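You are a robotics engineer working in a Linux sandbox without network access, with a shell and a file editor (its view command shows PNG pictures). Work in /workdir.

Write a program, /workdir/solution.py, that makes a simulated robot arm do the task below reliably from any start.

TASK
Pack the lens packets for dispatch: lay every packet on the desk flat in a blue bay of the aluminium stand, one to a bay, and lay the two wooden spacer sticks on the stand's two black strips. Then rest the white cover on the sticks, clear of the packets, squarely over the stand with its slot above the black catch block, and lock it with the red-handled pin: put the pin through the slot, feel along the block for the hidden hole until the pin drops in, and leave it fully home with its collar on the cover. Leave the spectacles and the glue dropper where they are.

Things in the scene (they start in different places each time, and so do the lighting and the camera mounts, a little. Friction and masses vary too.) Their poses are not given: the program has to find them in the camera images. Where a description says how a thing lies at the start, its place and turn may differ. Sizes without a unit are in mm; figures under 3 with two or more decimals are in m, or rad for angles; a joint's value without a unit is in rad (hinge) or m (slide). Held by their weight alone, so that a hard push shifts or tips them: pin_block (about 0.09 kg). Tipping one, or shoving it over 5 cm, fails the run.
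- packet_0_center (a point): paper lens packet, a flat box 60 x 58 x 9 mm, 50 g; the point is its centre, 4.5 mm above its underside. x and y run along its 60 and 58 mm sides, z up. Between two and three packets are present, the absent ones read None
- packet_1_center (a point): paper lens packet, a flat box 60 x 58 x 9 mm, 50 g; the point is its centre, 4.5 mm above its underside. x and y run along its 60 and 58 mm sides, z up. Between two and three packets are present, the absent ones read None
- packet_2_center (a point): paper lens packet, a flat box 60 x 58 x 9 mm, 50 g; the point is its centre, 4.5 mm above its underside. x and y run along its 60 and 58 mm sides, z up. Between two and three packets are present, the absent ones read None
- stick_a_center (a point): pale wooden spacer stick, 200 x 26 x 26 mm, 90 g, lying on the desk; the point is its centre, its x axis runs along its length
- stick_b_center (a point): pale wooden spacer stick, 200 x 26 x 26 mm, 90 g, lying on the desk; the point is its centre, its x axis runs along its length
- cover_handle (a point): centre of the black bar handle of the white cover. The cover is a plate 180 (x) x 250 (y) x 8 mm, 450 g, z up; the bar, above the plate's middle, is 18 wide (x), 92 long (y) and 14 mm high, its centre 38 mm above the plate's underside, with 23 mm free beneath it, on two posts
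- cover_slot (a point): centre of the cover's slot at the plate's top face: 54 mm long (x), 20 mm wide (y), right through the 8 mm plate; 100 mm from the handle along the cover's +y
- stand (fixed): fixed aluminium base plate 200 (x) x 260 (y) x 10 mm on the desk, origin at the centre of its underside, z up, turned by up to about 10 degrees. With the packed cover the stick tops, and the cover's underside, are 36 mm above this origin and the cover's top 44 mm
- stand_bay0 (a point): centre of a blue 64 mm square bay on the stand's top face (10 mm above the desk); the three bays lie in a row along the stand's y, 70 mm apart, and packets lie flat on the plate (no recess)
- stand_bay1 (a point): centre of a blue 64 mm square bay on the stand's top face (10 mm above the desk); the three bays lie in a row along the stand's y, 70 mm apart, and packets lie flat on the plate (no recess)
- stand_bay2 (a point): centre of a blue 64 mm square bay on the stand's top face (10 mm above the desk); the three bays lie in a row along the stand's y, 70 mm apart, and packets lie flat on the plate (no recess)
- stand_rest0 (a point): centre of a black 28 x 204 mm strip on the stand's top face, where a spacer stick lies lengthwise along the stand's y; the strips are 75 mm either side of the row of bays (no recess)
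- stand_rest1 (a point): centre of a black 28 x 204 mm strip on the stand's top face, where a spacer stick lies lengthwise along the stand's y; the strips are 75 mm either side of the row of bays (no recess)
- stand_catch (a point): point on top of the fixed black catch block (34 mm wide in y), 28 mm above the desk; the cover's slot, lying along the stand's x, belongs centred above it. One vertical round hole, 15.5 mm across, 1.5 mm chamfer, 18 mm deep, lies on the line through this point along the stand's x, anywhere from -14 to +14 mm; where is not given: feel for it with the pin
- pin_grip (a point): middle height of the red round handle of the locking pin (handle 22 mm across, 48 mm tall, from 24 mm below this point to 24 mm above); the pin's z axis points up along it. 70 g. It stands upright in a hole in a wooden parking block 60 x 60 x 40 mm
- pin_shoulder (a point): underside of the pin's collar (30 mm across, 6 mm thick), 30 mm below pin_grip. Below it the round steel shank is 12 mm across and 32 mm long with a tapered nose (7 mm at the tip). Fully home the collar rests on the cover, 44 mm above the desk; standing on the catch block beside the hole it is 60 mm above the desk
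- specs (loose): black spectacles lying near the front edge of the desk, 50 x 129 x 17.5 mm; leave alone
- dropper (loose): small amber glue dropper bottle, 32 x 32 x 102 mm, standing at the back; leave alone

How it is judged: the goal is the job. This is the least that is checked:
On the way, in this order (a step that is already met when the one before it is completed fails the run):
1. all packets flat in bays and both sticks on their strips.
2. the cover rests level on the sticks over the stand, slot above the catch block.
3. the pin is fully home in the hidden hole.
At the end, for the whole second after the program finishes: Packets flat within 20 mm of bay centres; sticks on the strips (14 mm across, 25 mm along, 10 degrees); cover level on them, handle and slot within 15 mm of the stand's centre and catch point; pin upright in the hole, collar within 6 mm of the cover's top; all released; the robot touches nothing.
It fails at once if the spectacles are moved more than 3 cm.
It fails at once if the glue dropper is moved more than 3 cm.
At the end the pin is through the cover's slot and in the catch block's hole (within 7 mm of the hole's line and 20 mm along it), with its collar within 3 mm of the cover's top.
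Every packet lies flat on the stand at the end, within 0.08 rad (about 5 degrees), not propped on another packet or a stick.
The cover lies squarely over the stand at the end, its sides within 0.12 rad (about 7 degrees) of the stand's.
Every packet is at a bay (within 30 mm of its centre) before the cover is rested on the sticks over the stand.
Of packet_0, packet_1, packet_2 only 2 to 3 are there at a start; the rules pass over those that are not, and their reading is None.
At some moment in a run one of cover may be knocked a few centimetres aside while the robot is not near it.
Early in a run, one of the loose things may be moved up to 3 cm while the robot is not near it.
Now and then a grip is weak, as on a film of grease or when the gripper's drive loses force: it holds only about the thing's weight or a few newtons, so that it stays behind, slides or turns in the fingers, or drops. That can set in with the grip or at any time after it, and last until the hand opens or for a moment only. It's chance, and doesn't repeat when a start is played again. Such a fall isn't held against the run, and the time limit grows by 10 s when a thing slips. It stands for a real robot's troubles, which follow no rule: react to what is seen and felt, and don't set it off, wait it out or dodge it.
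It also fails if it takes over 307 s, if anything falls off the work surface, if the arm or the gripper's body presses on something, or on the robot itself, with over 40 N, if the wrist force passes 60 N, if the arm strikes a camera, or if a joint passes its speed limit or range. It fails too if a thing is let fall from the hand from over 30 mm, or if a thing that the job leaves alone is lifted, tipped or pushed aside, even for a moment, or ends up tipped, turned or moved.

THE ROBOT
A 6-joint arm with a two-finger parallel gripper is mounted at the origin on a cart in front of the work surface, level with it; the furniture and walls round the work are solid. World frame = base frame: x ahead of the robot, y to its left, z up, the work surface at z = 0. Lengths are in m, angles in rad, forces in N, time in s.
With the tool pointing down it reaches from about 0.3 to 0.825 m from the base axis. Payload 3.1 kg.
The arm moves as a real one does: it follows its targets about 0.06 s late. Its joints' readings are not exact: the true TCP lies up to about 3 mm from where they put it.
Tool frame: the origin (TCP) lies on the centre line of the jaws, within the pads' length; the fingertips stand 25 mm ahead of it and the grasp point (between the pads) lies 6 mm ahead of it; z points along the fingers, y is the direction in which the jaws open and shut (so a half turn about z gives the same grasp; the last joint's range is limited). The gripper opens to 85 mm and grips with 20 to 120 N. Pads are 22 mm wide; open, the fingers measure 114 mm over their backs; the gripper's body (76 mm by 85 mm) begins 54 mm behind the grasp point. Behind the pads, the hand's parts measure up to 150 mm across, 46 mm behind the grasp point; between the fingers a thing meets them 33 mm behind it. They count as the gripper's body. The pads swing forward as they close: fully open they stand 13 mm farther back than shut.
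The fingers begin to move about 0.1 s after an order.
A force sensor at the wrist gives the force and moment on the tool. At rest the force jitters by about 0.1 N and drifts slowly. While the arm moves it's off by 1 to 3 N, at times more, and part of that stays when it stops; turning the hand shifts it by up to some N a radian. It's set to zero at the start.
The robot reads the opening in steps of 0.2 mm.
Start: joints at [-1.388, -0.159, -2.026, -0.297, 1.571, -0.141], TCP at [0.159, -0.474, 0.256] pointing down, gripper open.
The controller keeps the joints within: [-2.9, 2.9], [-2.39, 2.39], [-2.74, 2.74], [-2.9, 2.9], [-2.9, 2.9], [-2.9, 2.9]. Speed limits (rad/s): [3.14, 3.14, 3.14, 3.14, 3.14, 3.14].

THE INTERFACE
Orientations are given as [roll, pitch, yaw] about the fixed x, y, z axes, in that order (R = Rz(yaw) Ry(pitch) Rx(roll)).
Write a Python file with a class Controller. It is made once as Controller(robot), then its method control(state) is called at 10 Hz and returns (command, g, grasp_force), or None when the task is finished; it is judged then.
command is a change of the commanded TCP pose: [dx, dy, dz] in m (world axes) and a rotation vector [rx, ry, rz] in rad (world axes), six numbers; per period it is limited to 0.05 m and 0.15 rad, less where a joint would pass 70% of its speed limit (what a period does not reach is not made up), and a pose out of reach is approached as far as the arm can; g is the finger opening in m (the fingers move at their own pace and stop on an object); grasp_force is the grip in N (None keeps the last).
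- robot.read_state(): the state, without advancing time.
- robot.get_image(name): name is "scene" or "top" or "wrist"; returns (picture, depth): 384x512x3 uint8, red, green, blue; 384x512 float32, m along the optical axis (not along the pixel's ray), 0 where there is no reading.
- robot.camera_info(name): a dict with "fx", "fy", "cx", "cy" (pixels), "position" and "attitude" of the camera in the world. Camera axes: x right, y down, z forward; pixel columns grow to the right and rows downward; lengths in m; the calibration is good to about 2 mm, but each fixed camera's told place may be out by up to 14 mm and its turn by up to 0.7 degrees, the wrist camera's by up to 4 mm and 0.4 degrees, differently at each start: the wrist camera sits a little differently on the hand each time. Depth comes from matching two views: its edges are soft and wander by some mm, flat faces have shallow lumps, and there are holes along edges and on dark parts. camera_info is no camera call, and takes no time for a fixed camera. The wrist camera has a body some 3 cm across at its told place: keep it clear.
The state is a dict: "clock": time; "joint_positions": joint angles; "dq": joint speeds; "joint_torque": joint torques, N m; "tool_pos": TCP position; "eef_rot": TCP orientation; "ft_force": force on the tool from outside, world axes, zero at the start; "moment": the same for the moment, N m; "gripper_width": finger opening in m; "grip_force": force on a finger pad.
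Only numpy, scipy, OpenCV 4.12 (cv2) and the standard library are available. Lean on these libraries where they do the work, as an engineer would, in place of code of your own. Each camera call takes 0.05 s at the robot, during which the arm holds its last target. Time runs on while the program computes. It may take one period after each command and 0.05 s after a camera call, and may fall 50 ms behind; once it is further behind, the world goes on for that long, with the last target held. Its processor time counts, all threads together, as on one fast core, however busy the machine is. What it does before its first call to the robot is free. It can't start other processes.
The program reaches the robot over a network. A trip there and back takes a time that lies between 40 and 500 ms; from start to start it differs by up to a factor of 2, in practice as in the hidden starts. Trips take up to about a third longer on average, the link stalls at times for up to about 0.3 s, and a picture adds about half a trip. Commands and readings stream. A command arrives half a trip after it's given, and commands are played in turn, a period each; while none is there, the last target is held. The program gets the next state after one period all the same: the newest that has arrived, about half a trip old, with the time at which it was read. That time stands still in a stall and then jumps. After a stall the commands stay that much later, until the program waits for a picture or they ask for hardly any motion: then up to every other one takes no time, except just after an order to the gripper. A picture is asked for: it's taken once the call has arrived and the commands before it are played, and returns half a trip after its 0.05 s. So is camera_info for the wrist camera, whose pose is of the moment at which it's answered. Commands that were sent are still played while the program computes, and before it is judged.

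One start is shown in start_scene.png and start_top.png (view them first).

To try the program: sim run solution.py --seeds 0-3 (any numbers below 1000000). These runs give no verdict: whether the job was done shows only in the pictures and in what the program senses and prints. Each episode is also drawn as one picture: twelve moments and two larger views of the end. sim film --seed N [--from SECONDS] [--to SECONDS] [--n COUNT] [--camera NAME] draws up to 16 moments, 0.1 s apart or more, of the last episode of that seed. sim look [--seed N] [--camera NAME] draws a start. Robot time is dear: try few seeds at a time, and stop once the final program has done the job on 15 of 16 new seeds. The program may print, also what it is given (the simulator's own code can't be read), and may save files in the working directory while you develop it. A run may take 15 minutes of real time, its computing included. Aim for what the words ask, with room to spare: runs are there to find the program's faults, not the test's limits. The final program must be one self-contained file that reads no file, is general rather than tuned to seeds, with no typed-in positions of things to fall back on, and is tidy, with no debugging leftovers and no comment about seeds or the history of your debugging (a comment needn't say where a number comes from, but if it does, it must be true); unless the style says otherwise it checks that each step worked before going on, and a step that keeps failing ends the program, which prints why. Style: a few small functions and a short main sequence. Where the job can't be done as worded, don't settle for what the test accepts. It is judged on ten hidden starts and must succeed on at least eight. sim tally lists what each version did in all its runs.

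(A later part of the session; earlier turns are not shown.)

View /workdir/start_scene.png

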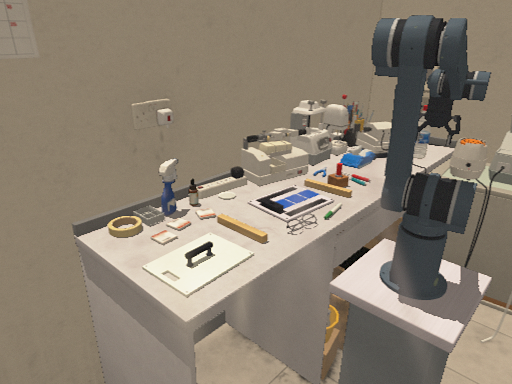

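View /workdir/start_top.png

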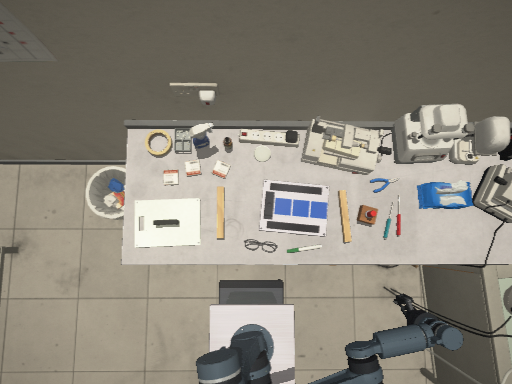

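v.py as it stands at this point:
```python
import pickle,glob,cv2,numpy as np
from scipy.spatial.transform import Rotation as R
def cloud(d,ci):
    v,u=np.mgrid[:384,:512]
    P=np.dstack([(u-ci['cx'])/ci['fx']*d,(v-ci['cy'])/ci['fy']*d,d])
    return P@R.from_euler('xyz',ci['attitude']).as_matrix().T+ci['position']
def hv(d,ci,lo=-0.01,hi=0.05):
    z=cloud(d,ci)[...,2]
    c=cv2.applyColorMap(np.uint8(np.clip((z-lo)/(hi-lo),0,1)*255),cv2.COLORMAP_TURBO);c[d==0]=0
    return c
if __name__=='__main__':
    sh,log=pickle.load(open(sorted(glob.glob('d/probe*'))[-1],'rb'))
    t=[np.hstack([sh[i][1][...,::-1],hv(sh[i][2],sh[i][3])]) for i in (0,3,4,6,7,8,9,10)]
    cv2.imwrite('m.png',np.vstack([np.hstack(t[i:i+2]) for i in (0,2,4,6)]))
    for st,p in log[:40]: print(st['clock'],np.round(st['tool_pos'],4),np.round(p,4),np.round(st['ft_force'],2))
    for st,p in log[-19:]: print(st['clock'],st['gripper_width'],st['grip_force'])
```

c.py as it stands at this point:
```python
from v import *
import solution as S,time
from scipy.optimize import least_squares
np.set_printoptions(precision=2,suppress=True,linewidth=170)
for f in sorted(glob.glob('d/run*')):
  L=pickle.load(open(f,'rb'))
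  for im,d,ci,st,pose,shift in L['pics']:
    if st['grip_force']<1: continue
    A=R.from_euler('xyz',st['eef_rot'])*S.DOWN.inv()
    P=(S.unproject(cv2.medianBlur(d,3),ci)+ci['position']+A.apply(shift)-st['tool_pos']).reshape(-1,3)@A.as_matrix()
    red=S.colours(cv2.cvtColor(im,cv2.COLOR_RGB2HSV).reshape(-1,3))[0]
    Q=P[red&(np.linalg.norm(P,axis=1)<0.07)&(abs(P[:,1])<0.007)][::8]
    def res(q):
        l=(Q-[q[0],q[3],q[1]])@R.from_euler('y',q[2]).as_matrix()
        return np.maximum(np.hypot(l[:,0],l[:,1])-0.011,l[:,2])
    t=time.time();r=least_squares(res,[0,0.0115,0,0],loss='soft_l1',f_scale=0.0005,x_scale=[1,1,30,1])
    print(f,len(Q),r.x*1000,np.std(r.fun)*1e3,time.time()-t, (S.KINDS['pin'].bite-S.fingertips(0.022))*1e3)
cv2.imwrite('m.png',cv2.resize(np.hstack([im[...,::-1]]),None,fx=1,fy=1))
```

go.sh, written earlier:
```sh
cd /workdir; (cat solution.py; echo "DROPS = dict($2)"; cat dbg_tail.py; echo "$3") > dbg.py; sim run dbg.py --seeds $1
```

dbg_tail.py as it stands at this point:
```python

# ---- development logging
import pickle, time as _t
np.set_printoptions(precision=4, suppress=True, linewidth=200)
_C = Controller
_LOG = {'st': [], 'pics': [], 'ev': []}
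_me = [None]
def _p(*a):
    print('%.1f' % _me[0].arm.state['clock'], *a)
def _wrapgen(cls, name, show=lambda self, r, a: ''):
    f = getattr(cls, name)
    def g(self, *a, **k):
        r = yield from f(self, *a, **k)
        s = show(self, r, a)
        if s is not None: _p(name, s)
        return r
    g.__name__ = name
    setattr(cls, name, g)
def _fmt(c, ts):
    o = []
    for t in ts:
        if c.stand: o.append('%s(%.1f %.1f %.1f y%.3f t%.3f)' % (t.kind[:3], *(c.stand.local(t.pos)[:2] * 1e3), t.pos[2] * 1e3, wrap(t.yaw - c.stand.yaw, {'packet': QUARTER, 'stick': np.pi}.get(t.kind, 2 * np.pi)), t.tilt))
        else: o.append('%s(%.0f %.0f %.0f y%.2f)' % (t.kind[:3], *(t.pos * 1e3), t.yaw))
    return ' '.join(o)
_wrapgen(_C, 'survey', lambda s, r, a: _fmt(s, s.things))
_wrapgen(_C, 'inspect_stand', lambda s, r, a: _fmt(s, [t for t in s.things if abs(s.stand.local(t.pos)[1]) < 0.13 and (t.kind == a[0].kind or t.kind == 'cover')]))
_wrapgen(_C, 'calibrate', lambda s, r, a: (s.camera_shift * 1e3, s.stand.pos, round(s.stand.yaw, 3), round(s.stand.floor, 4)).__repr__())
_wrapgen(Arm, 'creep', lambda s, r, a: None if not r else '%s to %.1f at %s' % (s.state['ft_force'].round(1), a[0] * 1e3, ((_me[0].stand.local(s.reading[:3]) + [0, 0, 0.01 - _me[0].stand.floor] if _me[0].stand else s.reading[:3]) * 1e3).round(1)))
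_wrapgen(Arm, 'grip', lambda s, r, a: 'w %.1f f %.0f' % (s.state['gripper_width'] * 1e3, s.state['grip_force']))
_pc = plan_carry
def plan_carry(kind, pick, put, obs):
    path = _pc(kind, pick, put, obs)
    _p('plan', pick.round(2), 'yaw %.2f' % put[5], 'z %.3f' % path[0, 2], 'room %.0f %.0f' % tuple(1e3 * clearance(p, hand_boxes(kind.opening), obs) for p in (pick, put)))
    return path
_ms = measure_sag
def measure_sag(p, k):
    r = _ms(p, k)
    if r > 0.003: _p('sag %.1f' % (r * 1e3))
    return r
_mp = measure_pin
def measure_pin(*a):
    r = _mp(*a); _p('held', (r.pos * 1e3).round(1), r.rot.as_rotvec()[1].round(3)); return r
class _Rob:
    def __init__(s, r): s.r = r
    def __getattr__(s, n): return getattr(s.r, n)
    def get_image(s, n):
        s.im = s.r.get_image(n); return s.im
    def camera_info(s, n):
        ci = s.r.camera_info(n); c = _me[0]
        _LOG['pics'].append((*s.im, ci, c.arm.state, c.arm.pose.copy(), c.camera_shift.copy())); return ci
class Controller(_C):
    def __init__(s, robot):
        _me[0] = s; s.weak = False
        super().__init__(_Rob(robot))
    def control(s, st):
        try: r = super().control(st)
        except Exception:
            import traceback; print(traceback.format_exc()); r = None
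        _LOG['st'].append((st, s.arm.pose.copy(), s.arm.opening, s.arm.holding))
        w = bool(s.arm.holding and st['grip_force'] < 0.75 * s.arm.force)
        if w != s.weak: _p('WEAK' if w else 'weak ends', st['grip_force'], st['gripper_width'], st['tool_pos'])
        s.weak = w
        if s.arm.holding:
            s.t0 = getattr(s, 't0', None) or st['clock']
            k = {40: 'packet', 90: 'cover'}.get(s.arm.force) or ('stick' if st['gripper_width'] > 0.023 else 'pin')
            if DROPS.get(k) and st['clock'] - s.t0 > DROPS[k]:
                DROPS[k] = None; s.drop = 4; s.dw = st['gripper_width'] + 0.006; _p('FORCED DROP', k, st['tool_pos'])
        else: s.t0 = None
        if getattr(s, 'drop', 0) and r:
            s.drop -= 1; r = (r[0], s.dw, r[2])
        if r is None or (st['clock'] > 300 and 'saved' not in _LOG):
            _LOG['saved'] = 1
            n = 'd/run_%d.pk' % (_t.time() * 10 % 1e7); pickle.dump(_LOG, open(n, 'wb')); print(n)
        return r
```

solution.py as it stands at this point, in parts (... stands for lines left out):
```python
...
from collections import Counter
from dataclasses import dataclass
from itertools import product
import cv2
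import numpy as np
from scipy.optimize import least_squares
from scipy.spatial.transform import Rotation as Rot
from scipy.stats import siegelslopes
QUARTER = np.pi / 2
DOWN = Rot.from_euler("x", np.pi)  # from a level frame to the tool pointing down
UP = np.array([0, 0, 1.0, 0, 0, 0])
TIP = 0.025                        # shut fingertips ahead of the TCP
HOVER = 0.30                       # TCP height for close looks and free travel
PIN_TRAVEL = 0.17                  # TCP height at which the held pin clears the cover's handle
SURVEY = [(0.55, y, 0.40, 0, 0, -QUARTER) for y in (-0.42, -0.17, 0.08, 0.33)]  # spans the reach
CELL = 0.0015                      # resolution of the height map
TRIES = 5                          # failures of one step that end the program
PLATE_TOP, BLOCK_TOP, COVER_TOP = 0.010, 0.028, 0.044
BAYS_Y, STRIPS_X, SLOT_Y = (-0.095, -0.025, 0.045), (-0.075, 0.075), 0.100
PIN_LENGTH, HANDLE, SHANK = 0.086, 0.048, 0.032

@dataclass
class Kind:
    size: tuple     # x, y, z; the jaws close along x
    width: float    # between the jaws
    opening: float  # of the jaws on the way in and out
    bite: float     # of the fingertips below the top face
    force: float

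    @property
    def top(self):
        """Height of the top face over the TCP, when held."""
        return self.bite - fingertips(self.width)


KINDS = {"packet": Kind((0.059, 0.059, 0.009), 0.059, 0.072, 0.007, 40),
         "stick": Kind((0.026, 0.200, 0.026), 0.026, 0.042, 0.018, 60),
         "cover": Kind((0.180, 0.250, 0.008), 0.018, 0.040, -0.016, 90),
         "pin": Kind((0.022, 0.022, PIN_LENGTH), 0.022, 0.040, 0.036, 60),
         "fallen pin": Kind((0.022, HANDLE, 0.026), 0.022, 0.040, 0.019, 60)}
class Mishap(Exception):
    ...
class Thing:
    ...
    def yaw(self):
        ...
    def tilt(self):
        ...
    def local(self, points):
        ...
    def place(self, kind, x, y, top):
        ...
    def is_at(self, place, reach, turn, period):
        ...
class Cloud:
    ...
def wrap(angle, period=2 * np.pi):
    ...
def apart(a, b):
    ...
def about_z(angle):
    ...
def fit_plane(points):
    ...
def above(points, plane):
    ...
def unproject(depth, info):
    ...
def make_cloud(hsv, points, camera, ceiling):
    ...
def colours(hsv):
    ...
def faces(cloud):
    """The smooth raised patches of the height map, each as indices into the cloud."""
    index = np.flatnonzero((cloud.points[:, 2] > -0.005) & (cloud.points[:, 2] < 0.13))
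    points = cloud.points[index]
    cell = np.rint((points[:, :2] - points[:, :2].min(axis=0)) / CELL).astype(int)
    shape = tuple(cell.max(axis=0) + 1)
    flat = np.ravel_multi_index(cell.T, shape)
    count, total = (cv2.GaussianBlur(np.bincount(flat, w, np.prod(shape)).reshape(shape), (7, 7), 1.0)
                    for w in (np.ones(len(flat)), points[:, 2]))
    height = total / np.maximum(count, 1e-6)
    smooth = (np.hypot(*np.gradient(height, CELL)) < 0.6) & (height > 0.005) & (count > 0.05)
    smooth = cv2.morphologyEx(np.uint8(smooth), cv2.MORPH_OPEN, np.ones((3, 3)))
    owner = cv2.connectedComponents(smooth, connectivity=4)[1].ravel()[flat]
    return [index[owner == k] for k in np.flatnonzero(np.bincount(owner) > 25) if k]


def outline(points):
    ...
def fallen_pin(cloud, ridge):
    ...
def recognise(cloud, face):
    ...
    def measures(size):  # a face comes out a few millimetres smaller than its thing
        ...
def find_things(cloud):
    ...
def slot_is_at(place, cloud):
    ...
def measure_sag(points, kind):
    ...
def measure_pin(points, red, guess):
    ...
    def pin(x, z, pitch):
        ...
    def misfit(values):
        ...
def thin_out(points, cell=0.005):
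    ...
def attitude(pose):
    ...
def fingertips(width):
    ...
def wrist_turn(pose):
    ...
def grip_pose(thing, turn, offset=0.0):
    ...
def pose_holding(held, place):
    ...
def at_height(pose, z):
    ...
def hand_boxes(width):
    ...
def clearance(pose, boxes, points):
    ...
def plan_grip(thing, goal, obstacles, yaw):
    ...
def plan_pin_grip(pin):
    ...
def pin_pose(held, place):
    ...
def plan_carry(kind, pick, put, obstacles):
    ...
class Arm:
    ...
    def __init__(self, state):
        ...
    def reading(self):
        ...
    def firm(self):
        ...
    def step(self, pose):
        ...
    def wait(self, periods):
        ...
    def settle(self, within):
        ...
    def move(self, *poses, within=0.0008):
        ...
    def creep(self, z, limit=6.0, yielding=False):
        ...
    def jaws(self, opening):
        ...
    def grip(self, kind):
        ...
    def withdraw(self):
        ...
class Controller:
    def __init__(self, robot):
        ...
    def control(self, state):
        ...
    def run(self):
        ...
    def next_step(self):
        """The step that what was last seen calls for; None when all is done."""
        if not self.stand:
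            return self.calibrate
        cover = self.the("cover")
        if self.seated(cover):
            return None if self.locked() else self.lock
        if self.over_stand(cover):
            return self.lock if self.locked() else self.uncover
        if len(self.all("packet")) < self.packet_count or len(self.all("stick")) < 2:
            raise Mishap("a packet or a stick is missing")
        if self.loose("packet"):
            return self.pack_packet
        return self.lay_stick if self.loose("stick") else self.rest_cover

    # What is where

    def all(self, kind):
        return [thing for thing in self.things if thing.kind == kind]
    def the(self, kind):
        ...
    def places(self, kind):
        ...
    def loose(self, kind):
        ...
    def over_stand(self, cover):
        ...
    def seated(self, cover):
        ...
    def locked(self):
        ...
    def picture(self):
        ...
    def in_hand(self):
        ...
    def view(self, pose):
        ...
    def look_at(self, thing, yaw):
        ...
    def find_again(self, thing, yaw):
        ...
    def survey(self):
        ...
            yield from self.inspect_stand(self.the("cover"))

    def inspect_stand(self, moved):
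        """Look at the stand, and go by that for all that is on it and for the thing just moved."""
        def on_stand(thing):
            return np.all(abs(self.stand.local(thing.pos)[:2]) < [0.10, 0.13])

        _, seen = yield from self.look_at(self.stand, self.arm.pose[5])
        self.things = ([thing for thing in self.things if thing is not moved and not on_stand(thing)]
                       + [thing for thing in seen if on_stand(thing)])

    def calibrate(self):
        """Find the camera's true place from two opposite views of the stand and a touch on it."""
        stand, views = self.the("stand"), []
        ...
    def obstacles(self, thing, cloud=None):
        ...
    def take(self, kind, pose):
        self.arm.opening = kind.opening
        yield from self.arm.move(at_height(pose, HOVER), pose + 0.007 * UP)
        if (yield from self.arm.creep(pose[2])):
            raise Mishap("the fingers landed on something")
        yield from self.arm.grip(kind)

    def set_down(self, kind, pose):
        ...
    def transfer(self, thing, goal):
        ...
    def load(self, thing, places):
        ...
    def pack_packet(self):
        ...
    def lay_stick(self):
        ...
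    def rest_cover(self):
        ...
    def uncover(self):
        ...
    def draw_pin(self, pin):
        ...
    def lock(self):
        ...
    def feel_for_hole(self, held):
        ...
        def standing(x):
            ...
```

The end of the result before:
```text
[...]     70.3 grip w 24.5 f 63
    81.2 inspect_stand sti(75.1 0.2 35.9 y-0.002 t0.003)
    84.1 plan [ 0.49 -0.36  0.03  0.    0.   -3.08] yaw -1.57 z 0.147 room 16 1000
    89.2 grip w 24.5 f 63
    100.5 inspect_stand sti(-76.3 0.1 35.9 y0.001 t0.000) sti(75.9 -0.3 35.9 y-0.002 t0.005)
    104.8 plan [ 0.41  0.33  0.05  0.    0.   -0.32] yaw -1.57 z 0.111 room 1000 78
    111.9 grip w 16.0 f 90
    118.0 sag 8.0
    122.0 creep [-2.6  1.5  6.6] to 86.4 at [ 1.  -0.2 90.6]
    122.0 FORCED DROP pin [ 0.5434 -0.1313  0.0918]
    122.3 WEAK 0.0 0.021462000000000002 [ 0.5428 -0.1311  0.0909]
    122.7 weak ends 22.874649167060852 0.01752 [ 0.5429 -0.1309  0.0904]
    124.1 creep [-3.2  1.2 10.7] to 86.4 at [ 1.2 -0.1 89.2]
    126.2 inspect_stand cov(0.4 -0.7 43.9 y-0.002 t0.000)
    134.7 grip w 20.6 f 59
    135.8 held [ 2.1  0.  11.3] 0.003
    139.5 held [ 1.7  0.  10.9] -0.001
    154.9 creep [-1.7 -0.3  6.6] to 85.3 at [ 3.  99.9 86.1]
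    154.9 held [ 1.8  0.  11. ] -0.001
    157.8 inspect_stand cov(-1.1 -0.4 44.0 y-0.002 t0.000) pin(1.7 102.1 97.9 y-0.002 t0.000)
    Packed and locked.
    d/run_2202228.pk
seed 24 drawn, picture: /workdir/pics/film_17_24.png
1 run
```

```bash
cd /workdir; sed -i "s/{40: 'packet', 90: 'cover'}/{40: 'packet', 90: 'cover', 20: 'x'}/" dbg_tail.py; bash go.sh 24 "pin=2.8"
```

```text
seed 24: stopped at 216.67 s: the program stopped with an error, or used up its computing time (216.67 s, 1.27 s of it while the program computed)
  peaks (forces smoothed over 0.04 s; joint_speed as a share of its limit): {'wrist_N': 15.87, 'joint_speed': 0.51}
  printed:
    Traceback (most recent call last):
      File "/workdir/dbg.py", line 839, in control
        n = 'd/run_%d.pk' % (_t.time() * 10 % 1e7); pickle.dump(_LOG, open(n, 'wb')); print(n)
                                                    ~~~~~~~~~~~^^^^^^^^^^^^^^^^^^^^^
    OSError: [Errno 27] File too large
    9.4 survey cov(477 308 8 y1.25) sti(483 84 26 y1.55) sti(492 -357 26 y1.63) sta(545 -134 10 y0.00) pin(498 -458 94 y0.00) pac(623 91 9 y1.44) pac(643 185 9 y2.96)
    21.1 creep [-8.4  2.3 12. ] to 27.2 at [ 542.8 -131.    36.2]
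    22.7 calibrate (array([-2.7987, -3.5192, -0.0219]), array([ 0.5424, -0.1309,  0.01  ]), np.float64(0.003), np.float64(0.0012))
    24.3 plan [ 0.62  0.09  0.02  0.    0.   -0.13] yaw -1.57 z 0.077 room 24 54
    31.3 grip w 56.7 f 45
    42.0 inspect_stand pac(-0.6 -96.1 18.6 y-0.007 t0.003)
    44.0 plan [ 0.64  0.19  0.02  0.    0.   -1.76] yaw -1.57 z 0.077 room 35 74
    50.0 grip w 56.7 f 44
    59.8 inspect_stand pac(-1.1 -24.3 18.7 y-0.003 t0.002) pac(-0.6 -96.6 18.6 y-0.003 t0.004)
    62.3 plan [ 0.48  0.08  0.03  0.    0.   -0.02] yaw -1.57 z 0.087 room 1000 33
    67.3 grip w 24.5 f 63
    78.0 inspect_stand sti(75.2 -2.6 36.0 y-0.008 t0.002)
    80.8 plan [ 0.49 -0.36  0.03  0.    0.   -3.08] yaw -1.57 z 0.147 room 15 1000
    86.0 grip w 24.5 f 63
    97.7 inspect_stand sti(-76.8 0.9 35.9 y0.006 t0.001) sti(75.6 -1.6 35.9 y-0.003 t0.006)
    102.0 plan [0.41 0.33 0.05 0.   0.   2.82] yaw 1.57 z 0.111 room 1000 79
    110.9 grip w 16.2 f 90
    122.2 inspect_stand cov(-1.5 -3.4 43.9 y-0.002 t0.000)
    130.4 grip w 20.6 f 59
    131.4 held [ 2.1  0.  11.1] -0.001
    133.2 FORCED DROP pin [ 0.4955 -0.4202  0.1707]
    133.6 WEAK 0.0 0.026499 [ 0.5001 -0.3269  0.1716]
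    lock: the thing slipped out of the hand
    134.1 weak ends 0.0 0.001971 [ 0.5067 -0.1783  0.1723]
    146.0 inspect_stand cov(-0.4 0.9 43.9 y0.004 t0.000)
    146.0 survey fal(-28.6 -156.0 22.9 y-0.051 t0.084) cov(-0.4 0.9 43.9 y0.004 t0.000)
    147.6 plan [ 0.51 -0.29  0.03  0.   -0.1  -1.6 ] yaw 1.57 z 0.087 room 63 1000
    152.6 grip w 19.7 f 59
    152.7 WEAK 6.542849745601416 0.021462000000000002 [ 0.5146 -0.2859  0.0298]
    lock: the thing slipped out of the hand
    153.2 weak ends 0.0 0.00219 [ 0.5145 -0.2858  0.0521]
    164.2 inspect_stand cov(-0.3 1.1 43.9 y-0.003 t0.000)
    164.2 survey fal(-29.8 -155.9 22.9 y-0.002 t0.079) cov(-0.3 1.1 43.9 y-0.003 t0.000)
    165.7 plan [ 0.51 -0.29  0.03  0.   -0.09 -1.56] yaw 1.57 z 0.087 room 62 1000
    171.0 grip w 19.7 f 59
    192.9 grip w 19.7 f 59
    193.6 held [21.9  0.  -7.3] 1.054
    196.8 held [21.2  0.  -7.4] 1.053
    212.8 creep [-6.1  0.3  6.2] to 81.5 at [  5.1 116.2  82. ]
    212.8 held [21.5  0.  -7.2] 1.059
    216.3 inspect_stand cov(-0.5 -0.7 44.0 y-0.002 t0.000)
    Packed and locked.
seed 24 drawn, picture: /workdir/pics/film_18_24.png
1 run
```

```bash
cd /workdir; rm -f d/run_*; sim film --seed 24 --from 186 --to 216 --n 12 --camera scene
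```

View /workdir/pics/film_18_24.png

```text
picture: /workdir/pics/part_3_24.png
```

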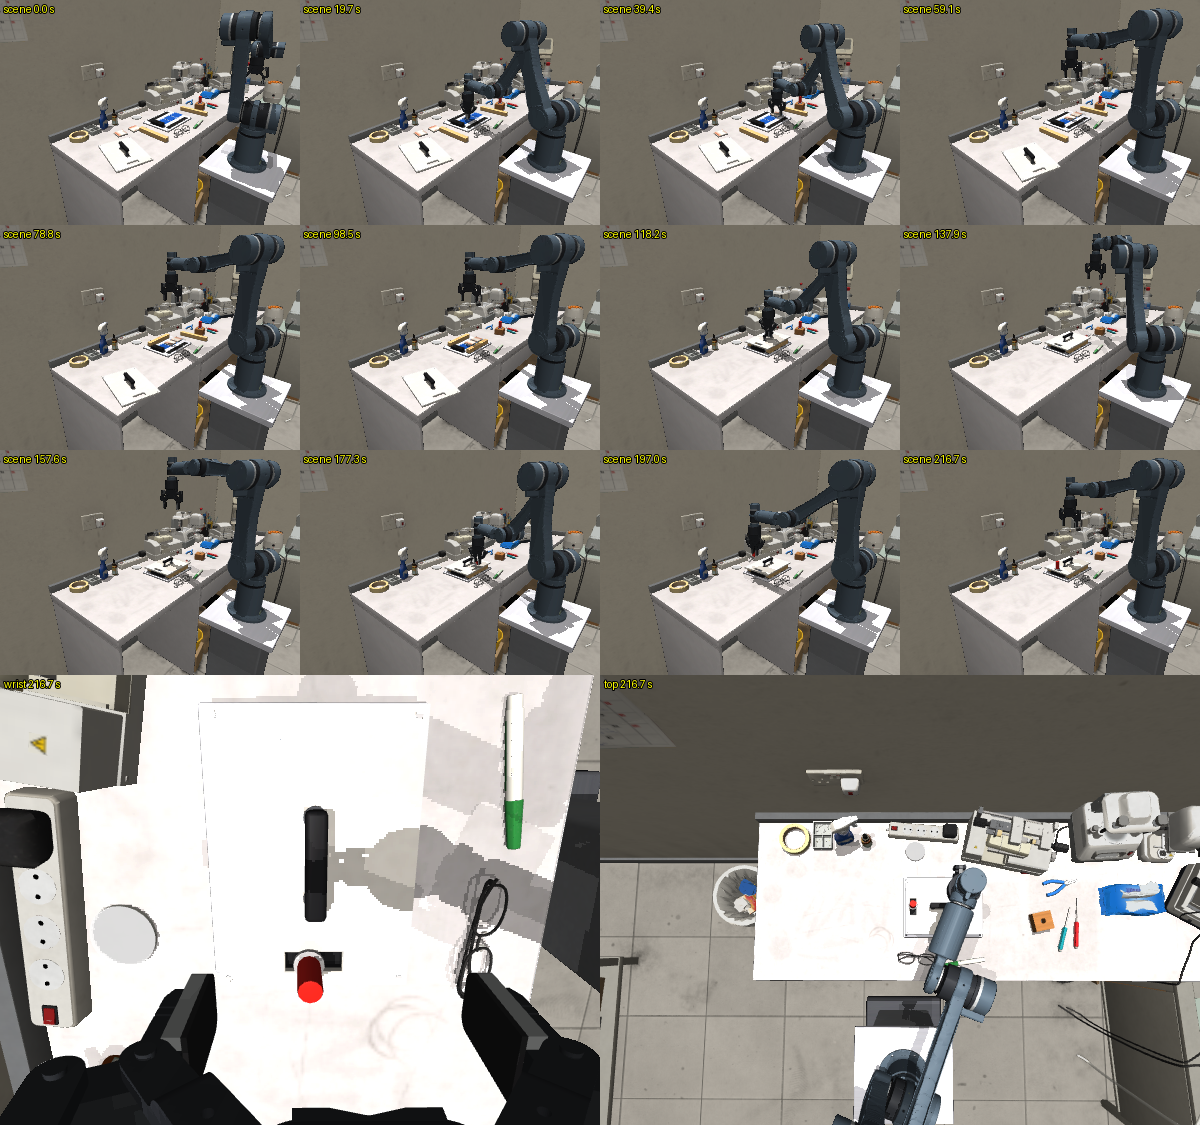

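```bash
cd /workdir; python3 - <<'E'
s=open('solution.py').read()
def rep(a,b):
    global s
    assert s.count(a)==1,a
    s=s.replace(a,b)
rep('''    force: float

''','''    force: float
    guard: float = 0.007  # the last stretch of the way down to it, which is crept

''')
rep("-0.016, 90)","-0.016, 90, guard=0.024)")
rep("pose + 0.007 * UP)","pose + kind.guard * UP)")
rep('''        if len(self.all("packet")) < self.packet_count or len(self.all("stick")) < 2:
            raise Mishap("a packet or a stick is missing")
        if self.loose("packet"):
            return self.pack_packet
        return self.lay_stick if self.loose("stick") else self.rest_cover
''','''        if self.loose("packet"):
            return self.pack_packet
        if self.loose("stick"):
            return self.lay_stick
        if len(self.all("packet")) < self.packet_count or len(self.all("stick")) < 2:
            raise Mishap("a packet or a stick is missing")
        return self.rest_cover
''')
rep('''        _, seen = yield from self.look_at(self.stand, self.arm.pose[5])
''','''        yaw = self.stand.yaw if moved.kind == "cover" else self.arm.pose[5]
        _, seen = yield from self.look_at(self.stand, yaw)
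''')
open('solution.py','w').write(s)
s=open('dbg_tail.py').read()
rep("_LOG['pics'].append(","del _LOG['pics'][:-24]; _LOG['pics'].append(")
rep("t.kind == a[0].kind or t.kind == 'cover'","t.kind in (a[0].kind, 'cover', 'pin')")
open('dbg_tail.py','w').write(s)
E
bash go.sh 30 "" '
_rc = _C.rest_cover
def rest_cover(self):
    if getattr(self, "faked", 0): return (yield from _rc(self))
    self.faked = 1; cover = self.the("cover")
    yield from self.transfer(cover, self.stand.place("cover", 0.012, -0.035, COVER_TOP))
    self.things = [t for t in self.things if t is not cover] + [self.stand.place("cover", 0, 0, COVER_TOP)]
_C.rest_cover = rest_cover
'; bash go.sh 31 "stick=3.6, cover=4.6"
```

```text
seed 30: ran (209.92 s, 2.05 s of it while the program computed)
  peaks (forces smoothed over 0.04 s; joint_speed as a share of its limit): {'wrist_N': 24.62, 'joint_speed': 0.51}
  printed:
    9.4 survey cov(426 324 8 y-0.06) sti(489 -325 26 y1.64) sta(535 -136 10 y0.03) pin(451 -450 94 y0.00) sti(537 98 26 y2.19) pac(605 384 9 y1.42) pac(617 240 9 y1.60) pac(669 94 9 y0.53)
    22.0 creep [-16.1   3.8  17.5] to 27.6 at [ 535.  -139.6   36.1]
    23.5 calibrate (array([ 2.9238, -0.3716, -0.4503]), array([ 0.5348, -0.1396,  0.01  ]), np.float64(0.025), np.float64(0.0012))
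    25.7 plan [0.67 0.09 0.02 0.   0.   0.56] yaw 1.60 z 0.077 room 19 62
    30.8 grip w 58.7 f 45
    41.7 inspect_stand pac(-1.7 -94.2 18.6 y0.030 t0.004)
    44.0 plan [0.62 0.24 0.02 0.   0.   1.6 ] yaw 1.60 z 0.077 room 63 75
    49.8 grip w 58.7 f 44
    49.9 WEAK 4.401661679148674 0.059787 [0.6177 0.237  0.0224]
    50.3 weak ends 42.62976408004761 0.057378000000000005 [0.6165 0.2367 0.0367]
    50.5 sag 7.2
    54.5 sag 7.3
    59.3 creep [-0.5 -0.3  8.5] to 33.4 at [  1.3 -25.4  37.1]
    61.9 creep [ 1.7 -1.1  8.5] to 33.4 at [  1.5 -25.4  37.1]
    64.3 inspect_stand pac(-0.5 -24.4 18.6 y0.026 t0.004) pac(-0.9 -94.2 18.6 y-0.009 t0.005)
    67.2 plan [0.6  0.38 0.02 0.   0.   1.41] yaw 1.60 z 0.077 room 110 92
    72.4 grip w 58.7 f 45
    82.7 inspect_stand pac(-1.4 48.9 18.6 y-0.002 t0.001) pac(-0.1 -23.8 18.5 y0.004 t0.002) pac(-1.1 -93.6 18.6 y0.002 t0.005)
    85.1 plan [0.54 0.09 0.03 0.   0.   0.62] yaw 1.60 z 0.087 room 101 30
    90.6 grip w 24.5 f 62
    100.6 inspect_stand sti(75.2 -0.4 35.9 y-0.008 t0.004)
    103.2 plan [ 0.49 -0.33  0.03  0.    0.    0.05] yaw 1.60 z 0.147 room 28 1000
    108.5 grip w 24.5 f 63
    119.9 inspect_stand sti(-76.5 2.3 35.9 y0.005 t0.012) sti(75.5 0.8 35.9 y-0.004 t0.009)
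    123.1 plan [0.42 0.32 0.05 0.   0.   1.51] yaw 1.60 z 0.111 room 1000 63
    134.4 grip w 16.2 f 90
    151.8 grip w 20.4 f 59
    152.8 held [ 2.2  0.  11. ] -0.004
    156.5 held [1.6 0.  9.1] -0.002
    lock: the cover has moved
    173.0 creep [-1.9  1.6  7.6] to 25.0 at [ -89.5 -313.9   81.9]
    survey: the cover is not to be seen
    survey: the cover is not to be seen
    survey: the cover is not to be seen
    survey: the cover is not to be seen
    survey: the cover is not to be seen
    Giving up: survey failed 5 times.
    d/run_2210860.pk
seed 30 drawn, picture: /workdir/pics/film_19_30.png
1 run
seed 31: ran (245.97 s, 1.59 s of it while the program computed)
  peaks (forces smoothed over 0.04 s; joint_speed as a share of its limit): {'wrist_N': 21.17, 'joint_speed': 0.5}
  printed:
    9.2 survey sti(442 -385 26 y1.88) cov(445 327 8 y0.01) sti(455 90 26 y1.55) sta(517 -101 10 y-0.01) pin(562 -428 94 y0.00) pac(597 342 9 y0.08) pac(616 110 9 y1.52) pac(640 249 9 y1.61)
    21.1 creep [-15.1   2.3  15.8] to 29.4 at [518.6 -99.4  36.1]
    22.6 calibrate (array([-2.3751,  1.2452, -2.2366]), array([ 0.5183, -0.0994,  0.01  ]), np.float64(-0.013), np.float64(0.0012))
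    24.2 plan [ 0.62  0.11  0.02  0.    0.   -0.05] yaw -1.58 z 0.077 room 32 86
    30.9 grip w 56.5 f 45
    41.2 inspect_stand pac(-2.3 -95.6 18.6 y0.002 t0.003)
    43.1 plan [ 0.64  0.25  0.02  0.    0.   -1.57] yaw -1.58 z 0.077 room 37 101
    50.6 grip w 58.7 f 45
    60.3 inspect_stand pac(-1.6 -96.5 18.6 y-0.023 t0.002) pac(-0.8 -24.9 18.7 y-0.009 t0.003)
    62.7 plan [ 0.6   0.34  0.02  0.    0.   -1.5 ] yaw -1.58 z 0.077 room 92 135
    68.2 grip w 56.7 f 45
    68.2 WEAK 6.1553699523210526 0.057816000000000006 [0.5962 0.3436 0.0224]
    69.0 sag 23.8
    69.0 sag 3.8
    pack_packet: the thing slipped out of the hand
    69.7 weak ends 0.0 0.0 [0.5963 0.3437 0.0479]
    77.8 survey cov(-109.5 416.4 8.0 y0.025 t0.001) sti(-71.1 -283.9 26.0 y-1.250 t0.007) sti(-64.8 190.5 25.9 y1.556 t0.012) pac(-1.2 -95.1 18.6 y0.009 t0.002) pac(-0.4 -23.6 18.6 y-0.011 t0.004) pin(51.2 -326.7 94.1 y0.013 t0.000) pac(70.4 444.3 8.6 y0.083 t0.003)
    81.2 plan [ 0.59  0.34  0.02  0.    0.   -1.49] yaw -1.58 z 0.077 room 100 1000
    86.1 grip w 56.7 f 45
    96.2 inspect_stand pac(-2.0 -94.7 18.6 y-0.001 t0.004) pac(-0.6 -23.2 18.6 y-0.005 t0.007) pac(-0.4 46.0 18.6 y-0.017 t0.003)
    98.9 plan [ 0.45  0.09  0.03  0.    0.   -0.03] yaw -1.58 z 0.087 room 1000 57
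    104.4 grip w 24.5 f 63
    108.1 FORCED DROP stick [0.5933 0.0912 0.089 ]
    108.4 WEAK 0.0 0.030441000000000003 [0.5938 0.0583 0.0855]
    lay_stick: the thing slipped out of the hand
    108.9 weak ends 0.0 0.003504 [ 0.5916 -0.0478  0.0853]
    117.2 survey cov(-109.7 416.6 8.0 y0.024 t0.001) sti(-71.9 -284.1 26.0 y-1.248 t0.002) pac(-1.2 -95.3 18.6 y-0.016 t0.002) pac(-0.9 -24.4 18.6 y0.010 t0.002) pac(-0.9 45.5 18.6 y-0.009 t0.006) pin(51.2 -326.0 93.8 y0.013 t0.000) sti(71.6 159.2 33.5 y-0.024 t0.079)
    119.2 plan [ 0.59  0.08  0.04  0.   -0.08 -1.61] yaw 1.56 z 0.087 room 86 50
    124.2 grip w 24.5 f 62
    136.2 inspect_stand sti(74.5 -1.1 35.9 y-0.004 t0.005)
    138.8 plan [ 0.4  -0.4   0.03  0.    0.    0.31] yaw -1.58 z 0.087 room 57 1000
    143.9 grip w 24.5 f 63
    155.3 inspect_stand sti(-76.8 0.1 35.8 y-0.011 t0.003) sti(75.5 2.3 35.8 y-0.001 t0.002)
    158.3 plan [ 0.41  0.32  0.05  0.    0.   -1.56] yaw -1.58 z 0.111 room 1000 121
    168.8 grip w 16.0 f 89
    168.9 WEAK 15.42046844959259 0.017739 [0.4149 0.3173 0.0506]
    rest_cover: the thing slipped out of the hand
    169.5 weak ends 0.0 0.0 [0.4144 0.3169 0.0751]
    177.3 survey cov(-113.0 415.5 8.0 y0.027 t0.001) sti(-76.4 1.4 35.9 y-0.012 t0.005) pac(-1.0 -94.2 18.6 y0.014 t0.003) pac(-0.7 -23.2 18.7 y0.015 t0.002) pac(-1.3 46.0 18.5 y0.008 t0.003) pin(51.5 -326.3 93.8 y0.013 t0.000) sti(75.0 2.0 35.8 y0.015 t0.000)
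    181.3 plan [ 0.41  0.32  0.05  0.    0.   -1.56] yaw -1.58 z 0.111 room 1000 121
    193.1 grip w 16.0 f 90
    197.8 FORCED DROP cover [ 0.5179 -0.0267  0.1119]
    198.3 WEAK 0.0 0.021681000000000002 [ 0.5183 -0.1004  0.1133]
    rest_cover: the thing slipped out of the hand
    199.0 weak ends 0.0 0.0 [ 0.5182 -0.1001  0.1109]
    210.5 inspect_stand cov(-3.2 1.4 43.9 y0.023 t0.000)
    210.5 survey pin(51.7 -326.5 93.9 y0.013 t0.000) cov(-3.2 1.4 43.9 y0.023 t0.000)
    217.8 grip w 20.4 f 59
    218.8 held [ 2.1  0.  10.8] -0.0
    222.3 held [ 1.8  0.  10.4] 0.002
    233.0 creep [ 5.7 -0.5  5.5] to 85.7 at [ -0.8 100.2  99.3]
    233.0 held [ 1.8  0.  10.6] -0.011
    241.3 creep [ 0.6 -0.2  7.8] to 85.5 at [ 4.5 99.8 86.4]
    241.3 held [ 1.9  0.  10.7] -0.003
    244.3 inspect_stand cov(-3.6 2.4 43.9 y0.012 t0.000) pin(5.1 101.8 97.8 y0.013 t0.000)
    Packed and locked.
    d/run_2215510.pk
seed 31 drawn, picture: /workdir/pics/film_20_31.png
1 run
```

```bash
cd /workdir; cat > c.py <<'E'
from v import *
import solution as S,sys
np.set_printoptions(precision=4,suppress=True,linewidth=170)
L=pickle.load(open(sys.argv[1],'rb'))
cl=[]
for im,d,ci,st,pose,shift in L['pics'][-4:]:
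    cl.append(S.make_cloud(cv2.cvtColor(im,cv2.COLOR_RGB2HSV),S.unproject(cv2.medianBlur(d,3),ci),ci['position']+S.attitude(pose).apply(shift),pose[2]-0.085))
c=S.Cloud(np.vstack([x.points for x in cl]),np.vstack([x.hsv for x in cl]),0)
I=np.zeros((600,1100,3),np.uint8);rng=np.random.default_rng(0)
for a in S.faces(c):
    p,r,s=S.outline(c.points[a]);P=c.points[a]
    if s[0]>0.04:print(p,r.as_euler('xyz'),s,[round(x.mean(),3) for x in S.colours(c.hsv[a])])
    i=((0.86-P[:,0])*1000).astype(int).clip(0,599);j=((0.5-P[:,1])*1000).astype(int).clip(0,1099);I[i,j]=rng.integers(80,255,3)
cv2.imwrite('m.png',I)
E
python3 c.py d/run_2210860.pk
```

View /workdir/m.png

```text
[ 0.4516 -0.4524  0.04  ] [ 0.0058 -0.0011  2.6936] [0.0535 0.0543] [np.float64(0.0), np.float64(1.0), np.float64(0.0)]
[ 0.5462 -0.1652  0.0439] [-0.0001  0.0004  0.0282] [0.1765 0.2336] [np.float64(0.0), np.float64(0.0), np.float64(0.0)]
[ 0.7    -0.3982  0.1061] [0.0098 0.1615 2.9487] [0.0674 0.1209] [np.float64(0.0), np.float64(0.0), np.float64(0.0)]
[ 0.7247 -0.2252  0.1236] [-0.011   0.3512  2.9115] [0.043  0.0481] [np.float64(0.0), np.float64(0.009), np.float64(0.0)]
[ 0.7357 -0.0407  0.0081] [0.0004 0.008  0.6765] [0.0605 0.0614] [np.float64(0.0), np.float64(0.0), np.float64(0.0)]
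[0.7778 0.3688 0.0241] [-0.0009  0.002   2.376 ] [0.0922 0.0953] [np.float64(0.0), np.float64(0.997), np.float64(0.0)]
```

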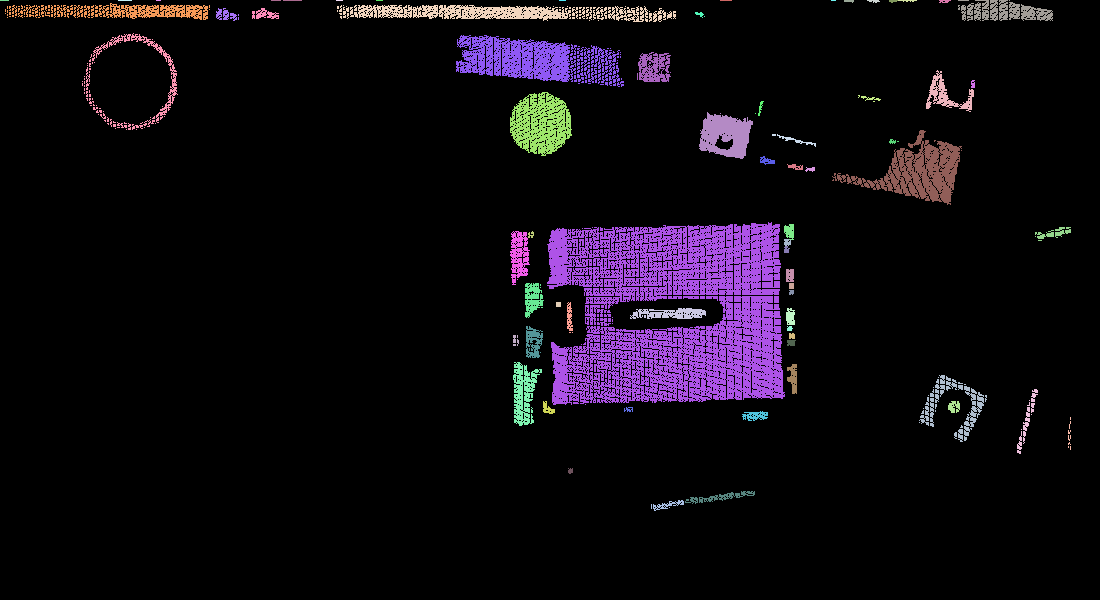

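```bash
cd /workdir; cp solution.py old.py; python3 - <<'E'
s=open('solution.py').read()
def rep(a,b):
    global s
    assert s.count(a)==1,a
    s=s.replace(a,b)
rep('''    count, total = (cv2''','''    highest = np.zeros(shape, np.float32)
    np.maximum.at(highest.ravel(), flat, np.float32(points[:, 2]))
    on_top = points[:, 2] > cv2.dilate(highest, np.ones((3, 3))).ravel()[flat] - 0.02  # not under an overhang
    index, points, flat = index[on_top], points[on_top], flat[on_top]
    count, total = (cv2''')
open('solution.py','w').write(s)
E
cat > e.py <<'E'
from v import *
import solution as S,old as O,sys,time
np.set_printoptions(precision=1,suppress=True,linewidth=170)
def show(c):
  for M in (O,S):
    o=[];t0=time.time()
    for a in M.faces(c):
        t=M.recognise(c,a)
        if t:o.append('%s%s%s'%(t.kind[:3],(t.pos*1e3).round(1),(M.outline(c.points[a])[2]*1e3).round().astype(int)))
    print(M.__name__[:3],'%.2f'%(time.time()-t0),*o)
for f in sorted(glob.glob('d/run*')):
  L=pickle.load(open(f,'rb'));cl=[];n=0
  for im,d,ci,st,pose,shift in L['pics']:
    if pose[2]<0.29: continue
    c=S.make_cloud(cv2.cvtColor(im,cv2.COLOR_RGB2HSV),S.unproject(cv2.medianBlur(d,3),ci),ci['position']+S.attitude(pose).apply(shift),pose[2]-0.085)
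    if pose[2]>0.39:
        cl.append(c)
        if len(cl)==4: print('survey');show(S.Cloud(np.vstack([x.points for x in cl]),np.vstack([x.hsv for x in cl]),0));cl=[]
    else: cl=[];print(pose.round(2));show(c)
sh,log=pickle.load(open(sorted(glob.glob('d/probe*'))[-1],'rb'))
cl=[S.make_cloud(cv2.cvtColor(im,cv2.COLOR_RGB2HSV),S.unproject(cv2.medianBlur(d,3),ci),ci['position'],st['tool_pos'][2]-0.085) for n,im,d,ci,st in sh[:7]]
show(S.Cloud(np.vstack([x.points for x in cl[:4]]),np.vstack([x.hsv for x in cl[:4]]),0));show(cl[5]);show(cl[6])
E
python3 e.py
```

```text
[ 0.5 -0.5  0.3  0.   0.   0. ]
old 0.09 pin[ 451.9 -454.8   93.9][12 13]
sol 0.08 pin[ 452.4 -455.2   93.9][14 14]
survey
old 0.49 pin[ 452.9 -453.3   94. ][10 12]
sol 0.47 pin[ 453.7 -453.8   93.9][13 13] cov[ 546.3 -173.4   44. ][177 247]
survey
old 0.31 pin[ 452.6 -453.2   93.8][11 11]
sol 0.41 pin[ 453.2 -453.6   93.8][12 12] cov[ 547.  -172.4   43.9][178 248]
survey
old 0.34 pin[ 452.7 -453.8   93.8][11 13]
sol 0.36 pin[ 452.7 -453.8   93.8][11 13] cov[ 546.4 -172.4   44. ][177 249]
survey
old 0.30 pin[ 453.2 -453.6   93.8][10 12]
sol 0.36 pin[ 453.4 -454.1   93.8][11 13] cov[ 546.9 -172.5   43.9][177 248]
survey
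old 0.43 pin[ 452.8 -453.9   94. ][11 11]
sol 0.44 pin[ 453.5 -454.9   94. ][12 14] cov[ 546.4 -172.6   43.9][177 248]
[ 0.5 -0.1  0.3  0.   0.   1.6]
old 0.07 pac[ 514.7 -196.6   18.6][53 56] pac[ 517.  -125.3   18.6][53 55] pac[517.9 -55.7  18.7][54 56] sti[ 592.7 -101.5   35.9][ 20 195]
sol 0.08 pac[ 514.7 -196.6   18.6][53 56] pac[ 517.  -125.3   18.6][53 55] pac[517.9 -55.7  18.7][54 56] sti[ 591.9 -101.4   35.9][ 22 195]
[ 0.5 -0.4  0.3  0.   0.   0.3]
old 0.06 sti[ 442.9 -385.    25.9][ 20 194] pac[ 514.7 -195.4   18.6][51 56] pin[ 564.8 -430.    93.7][13 13]
sol 0.07 sti[ 442.9 -385.    25.9][ 20 194] pac[ 514.7 -195.4   18.6][51 56] pin[ 564.8 -429.2   93.7][13 15]
[ 0.5 -0.1  0.3  0.   0.  -1.6]
old 0.08 sti[441.4 -98.2  35.8][ 20 193] pac[ 515.4 -194.2   18.6][52 55] pac[ 518.  -123.8   18.7][52 56] pac[517.8 -54.   18.6][52 54] sti[593.7 -98.1  35.8][ 21 196]
sol 0.09 sti[441.6 -98.2  35.8][ 21 193] pac[ 515.4 -194.2   18.6][52 55] pac[ 518.  -123.8   18.7][52 56] pac[517.8 -54.   18.6][52 54] sti[593.3 -98.1  35.8][ 22 196]
[0.4 0.3 0.4 0.  0.  0. ]
old 0.05 cov[414.5 317.6   8. ][176 248]
sol 0.05 cov[414.5 317.6   8. ][176 248]
survey
old 0.38 cov[410.7 317.5   8. ][178 248] sti[441.8 -96.9  35.9][ 21 191] pac[ 516.  -193.6   18.6][52 55] pac[ 517.3 -122.6   18.7][53 55] pac[517.6 -53.4  18.5][53 53] pin[ 565.5 -426.4   93.8][12 13] sti[593.3 -98.4  35.8][ 18 191]
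sol 0.39 cov[410.7 317.5   8. ][178 248] sti[442.  -96.9  35.9][ 21 191] pac[ 516.  -193.6   18.6][52 55] pac[ 517.3 -122.6   18.7][53 55] pac[517.6 -53.4  18.5][53 53] pin[ 565.5 -426.9   93.8][13 13] sti[592.7 -98.4  35.8][ 19 191]
[0.4 0.3 0.4 0.  0.  0. ]
old 0.05 cov[409.4 315.7   8. ][178 248]
sol 0.05 cov[409.4 315.7   8. ][178 248]
survey
old 0.25 cov[517.1 -94.4  43.9][177 238] pin[ 565.7 -426.5   93.9][11 11]
sol 0.31 cov[517.  -98.9  43.9][177 247] pin[ 565.1 -427.1   93.8][12 14]
[ 0.5 -0.1  0.3  0.   0.  -0. ]
old 0.07 cov[515.1 -98.   43.9][177 249]
sol 0.08 cov[514.7 -97.4  43.9][178 249]
[ 0.6 -0.4  0.3  0.   0.   0. ]
old 0.08 pin[ 563.1 -428.9   93.6][10 13]
sol 0.08 pin[ 563.5 -428.9   93.7][13 14]
[ 0.5 -0.1  0.3  0.   0.  -0. ]
old 0.07 cov[514.7 -96.9  43.9][177 249] pin[524.7   2.4  97.8][13 13]
sol 0.08 cov[514.9 -97.   43.9][177 249] pin[525.4   2.8  97.8][14 15]
old 0.52 cov[446.2 317.1   8. ][177 247] sti[461.4 136.5  25.9][ 19 194] sti[ 515.6 -375.4   26. ][ 19 195] sta[ 529.2 -148.8   10. ][196 254] pin[ 452.8 -457.5   93.3][10 11] pac[605.3 233.6   8.5][54 55] pac[619.2 364.1   8.5][54 54] pac[669.5 118.3   8.4][53 55]
sol 0.46 cov[446.2 317.1   8. ][177 247] sti[461.5 136.5  25.9][ 20 194] sti[ 515.6 -375.3   26. ][ 20 195] sta[ 529.2 -148.8   10. ][196 254] pin[ 453.8 -458.1   93.4][13 13] pac[605.3 233.6   8.5][54 55] pac[619.2 364.1   8.5][54 54] pac[669.5 118.3   8.4][53 55]
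old 0.09 sta[ 529.2 -147.4   10. ][196 256]
sol 0.10 sta[ 529.2 -147.4   10. ][196 256]
old 0.10 sti[460.6 137.3  25.9][ 20 193] sta[ 529.5 -149.2   10. ][196 256]
sol 0.11 sti[460.6 137.1  25.9][ 21 193] sta[ 529.5 -149.2   10. ][196 256]
```

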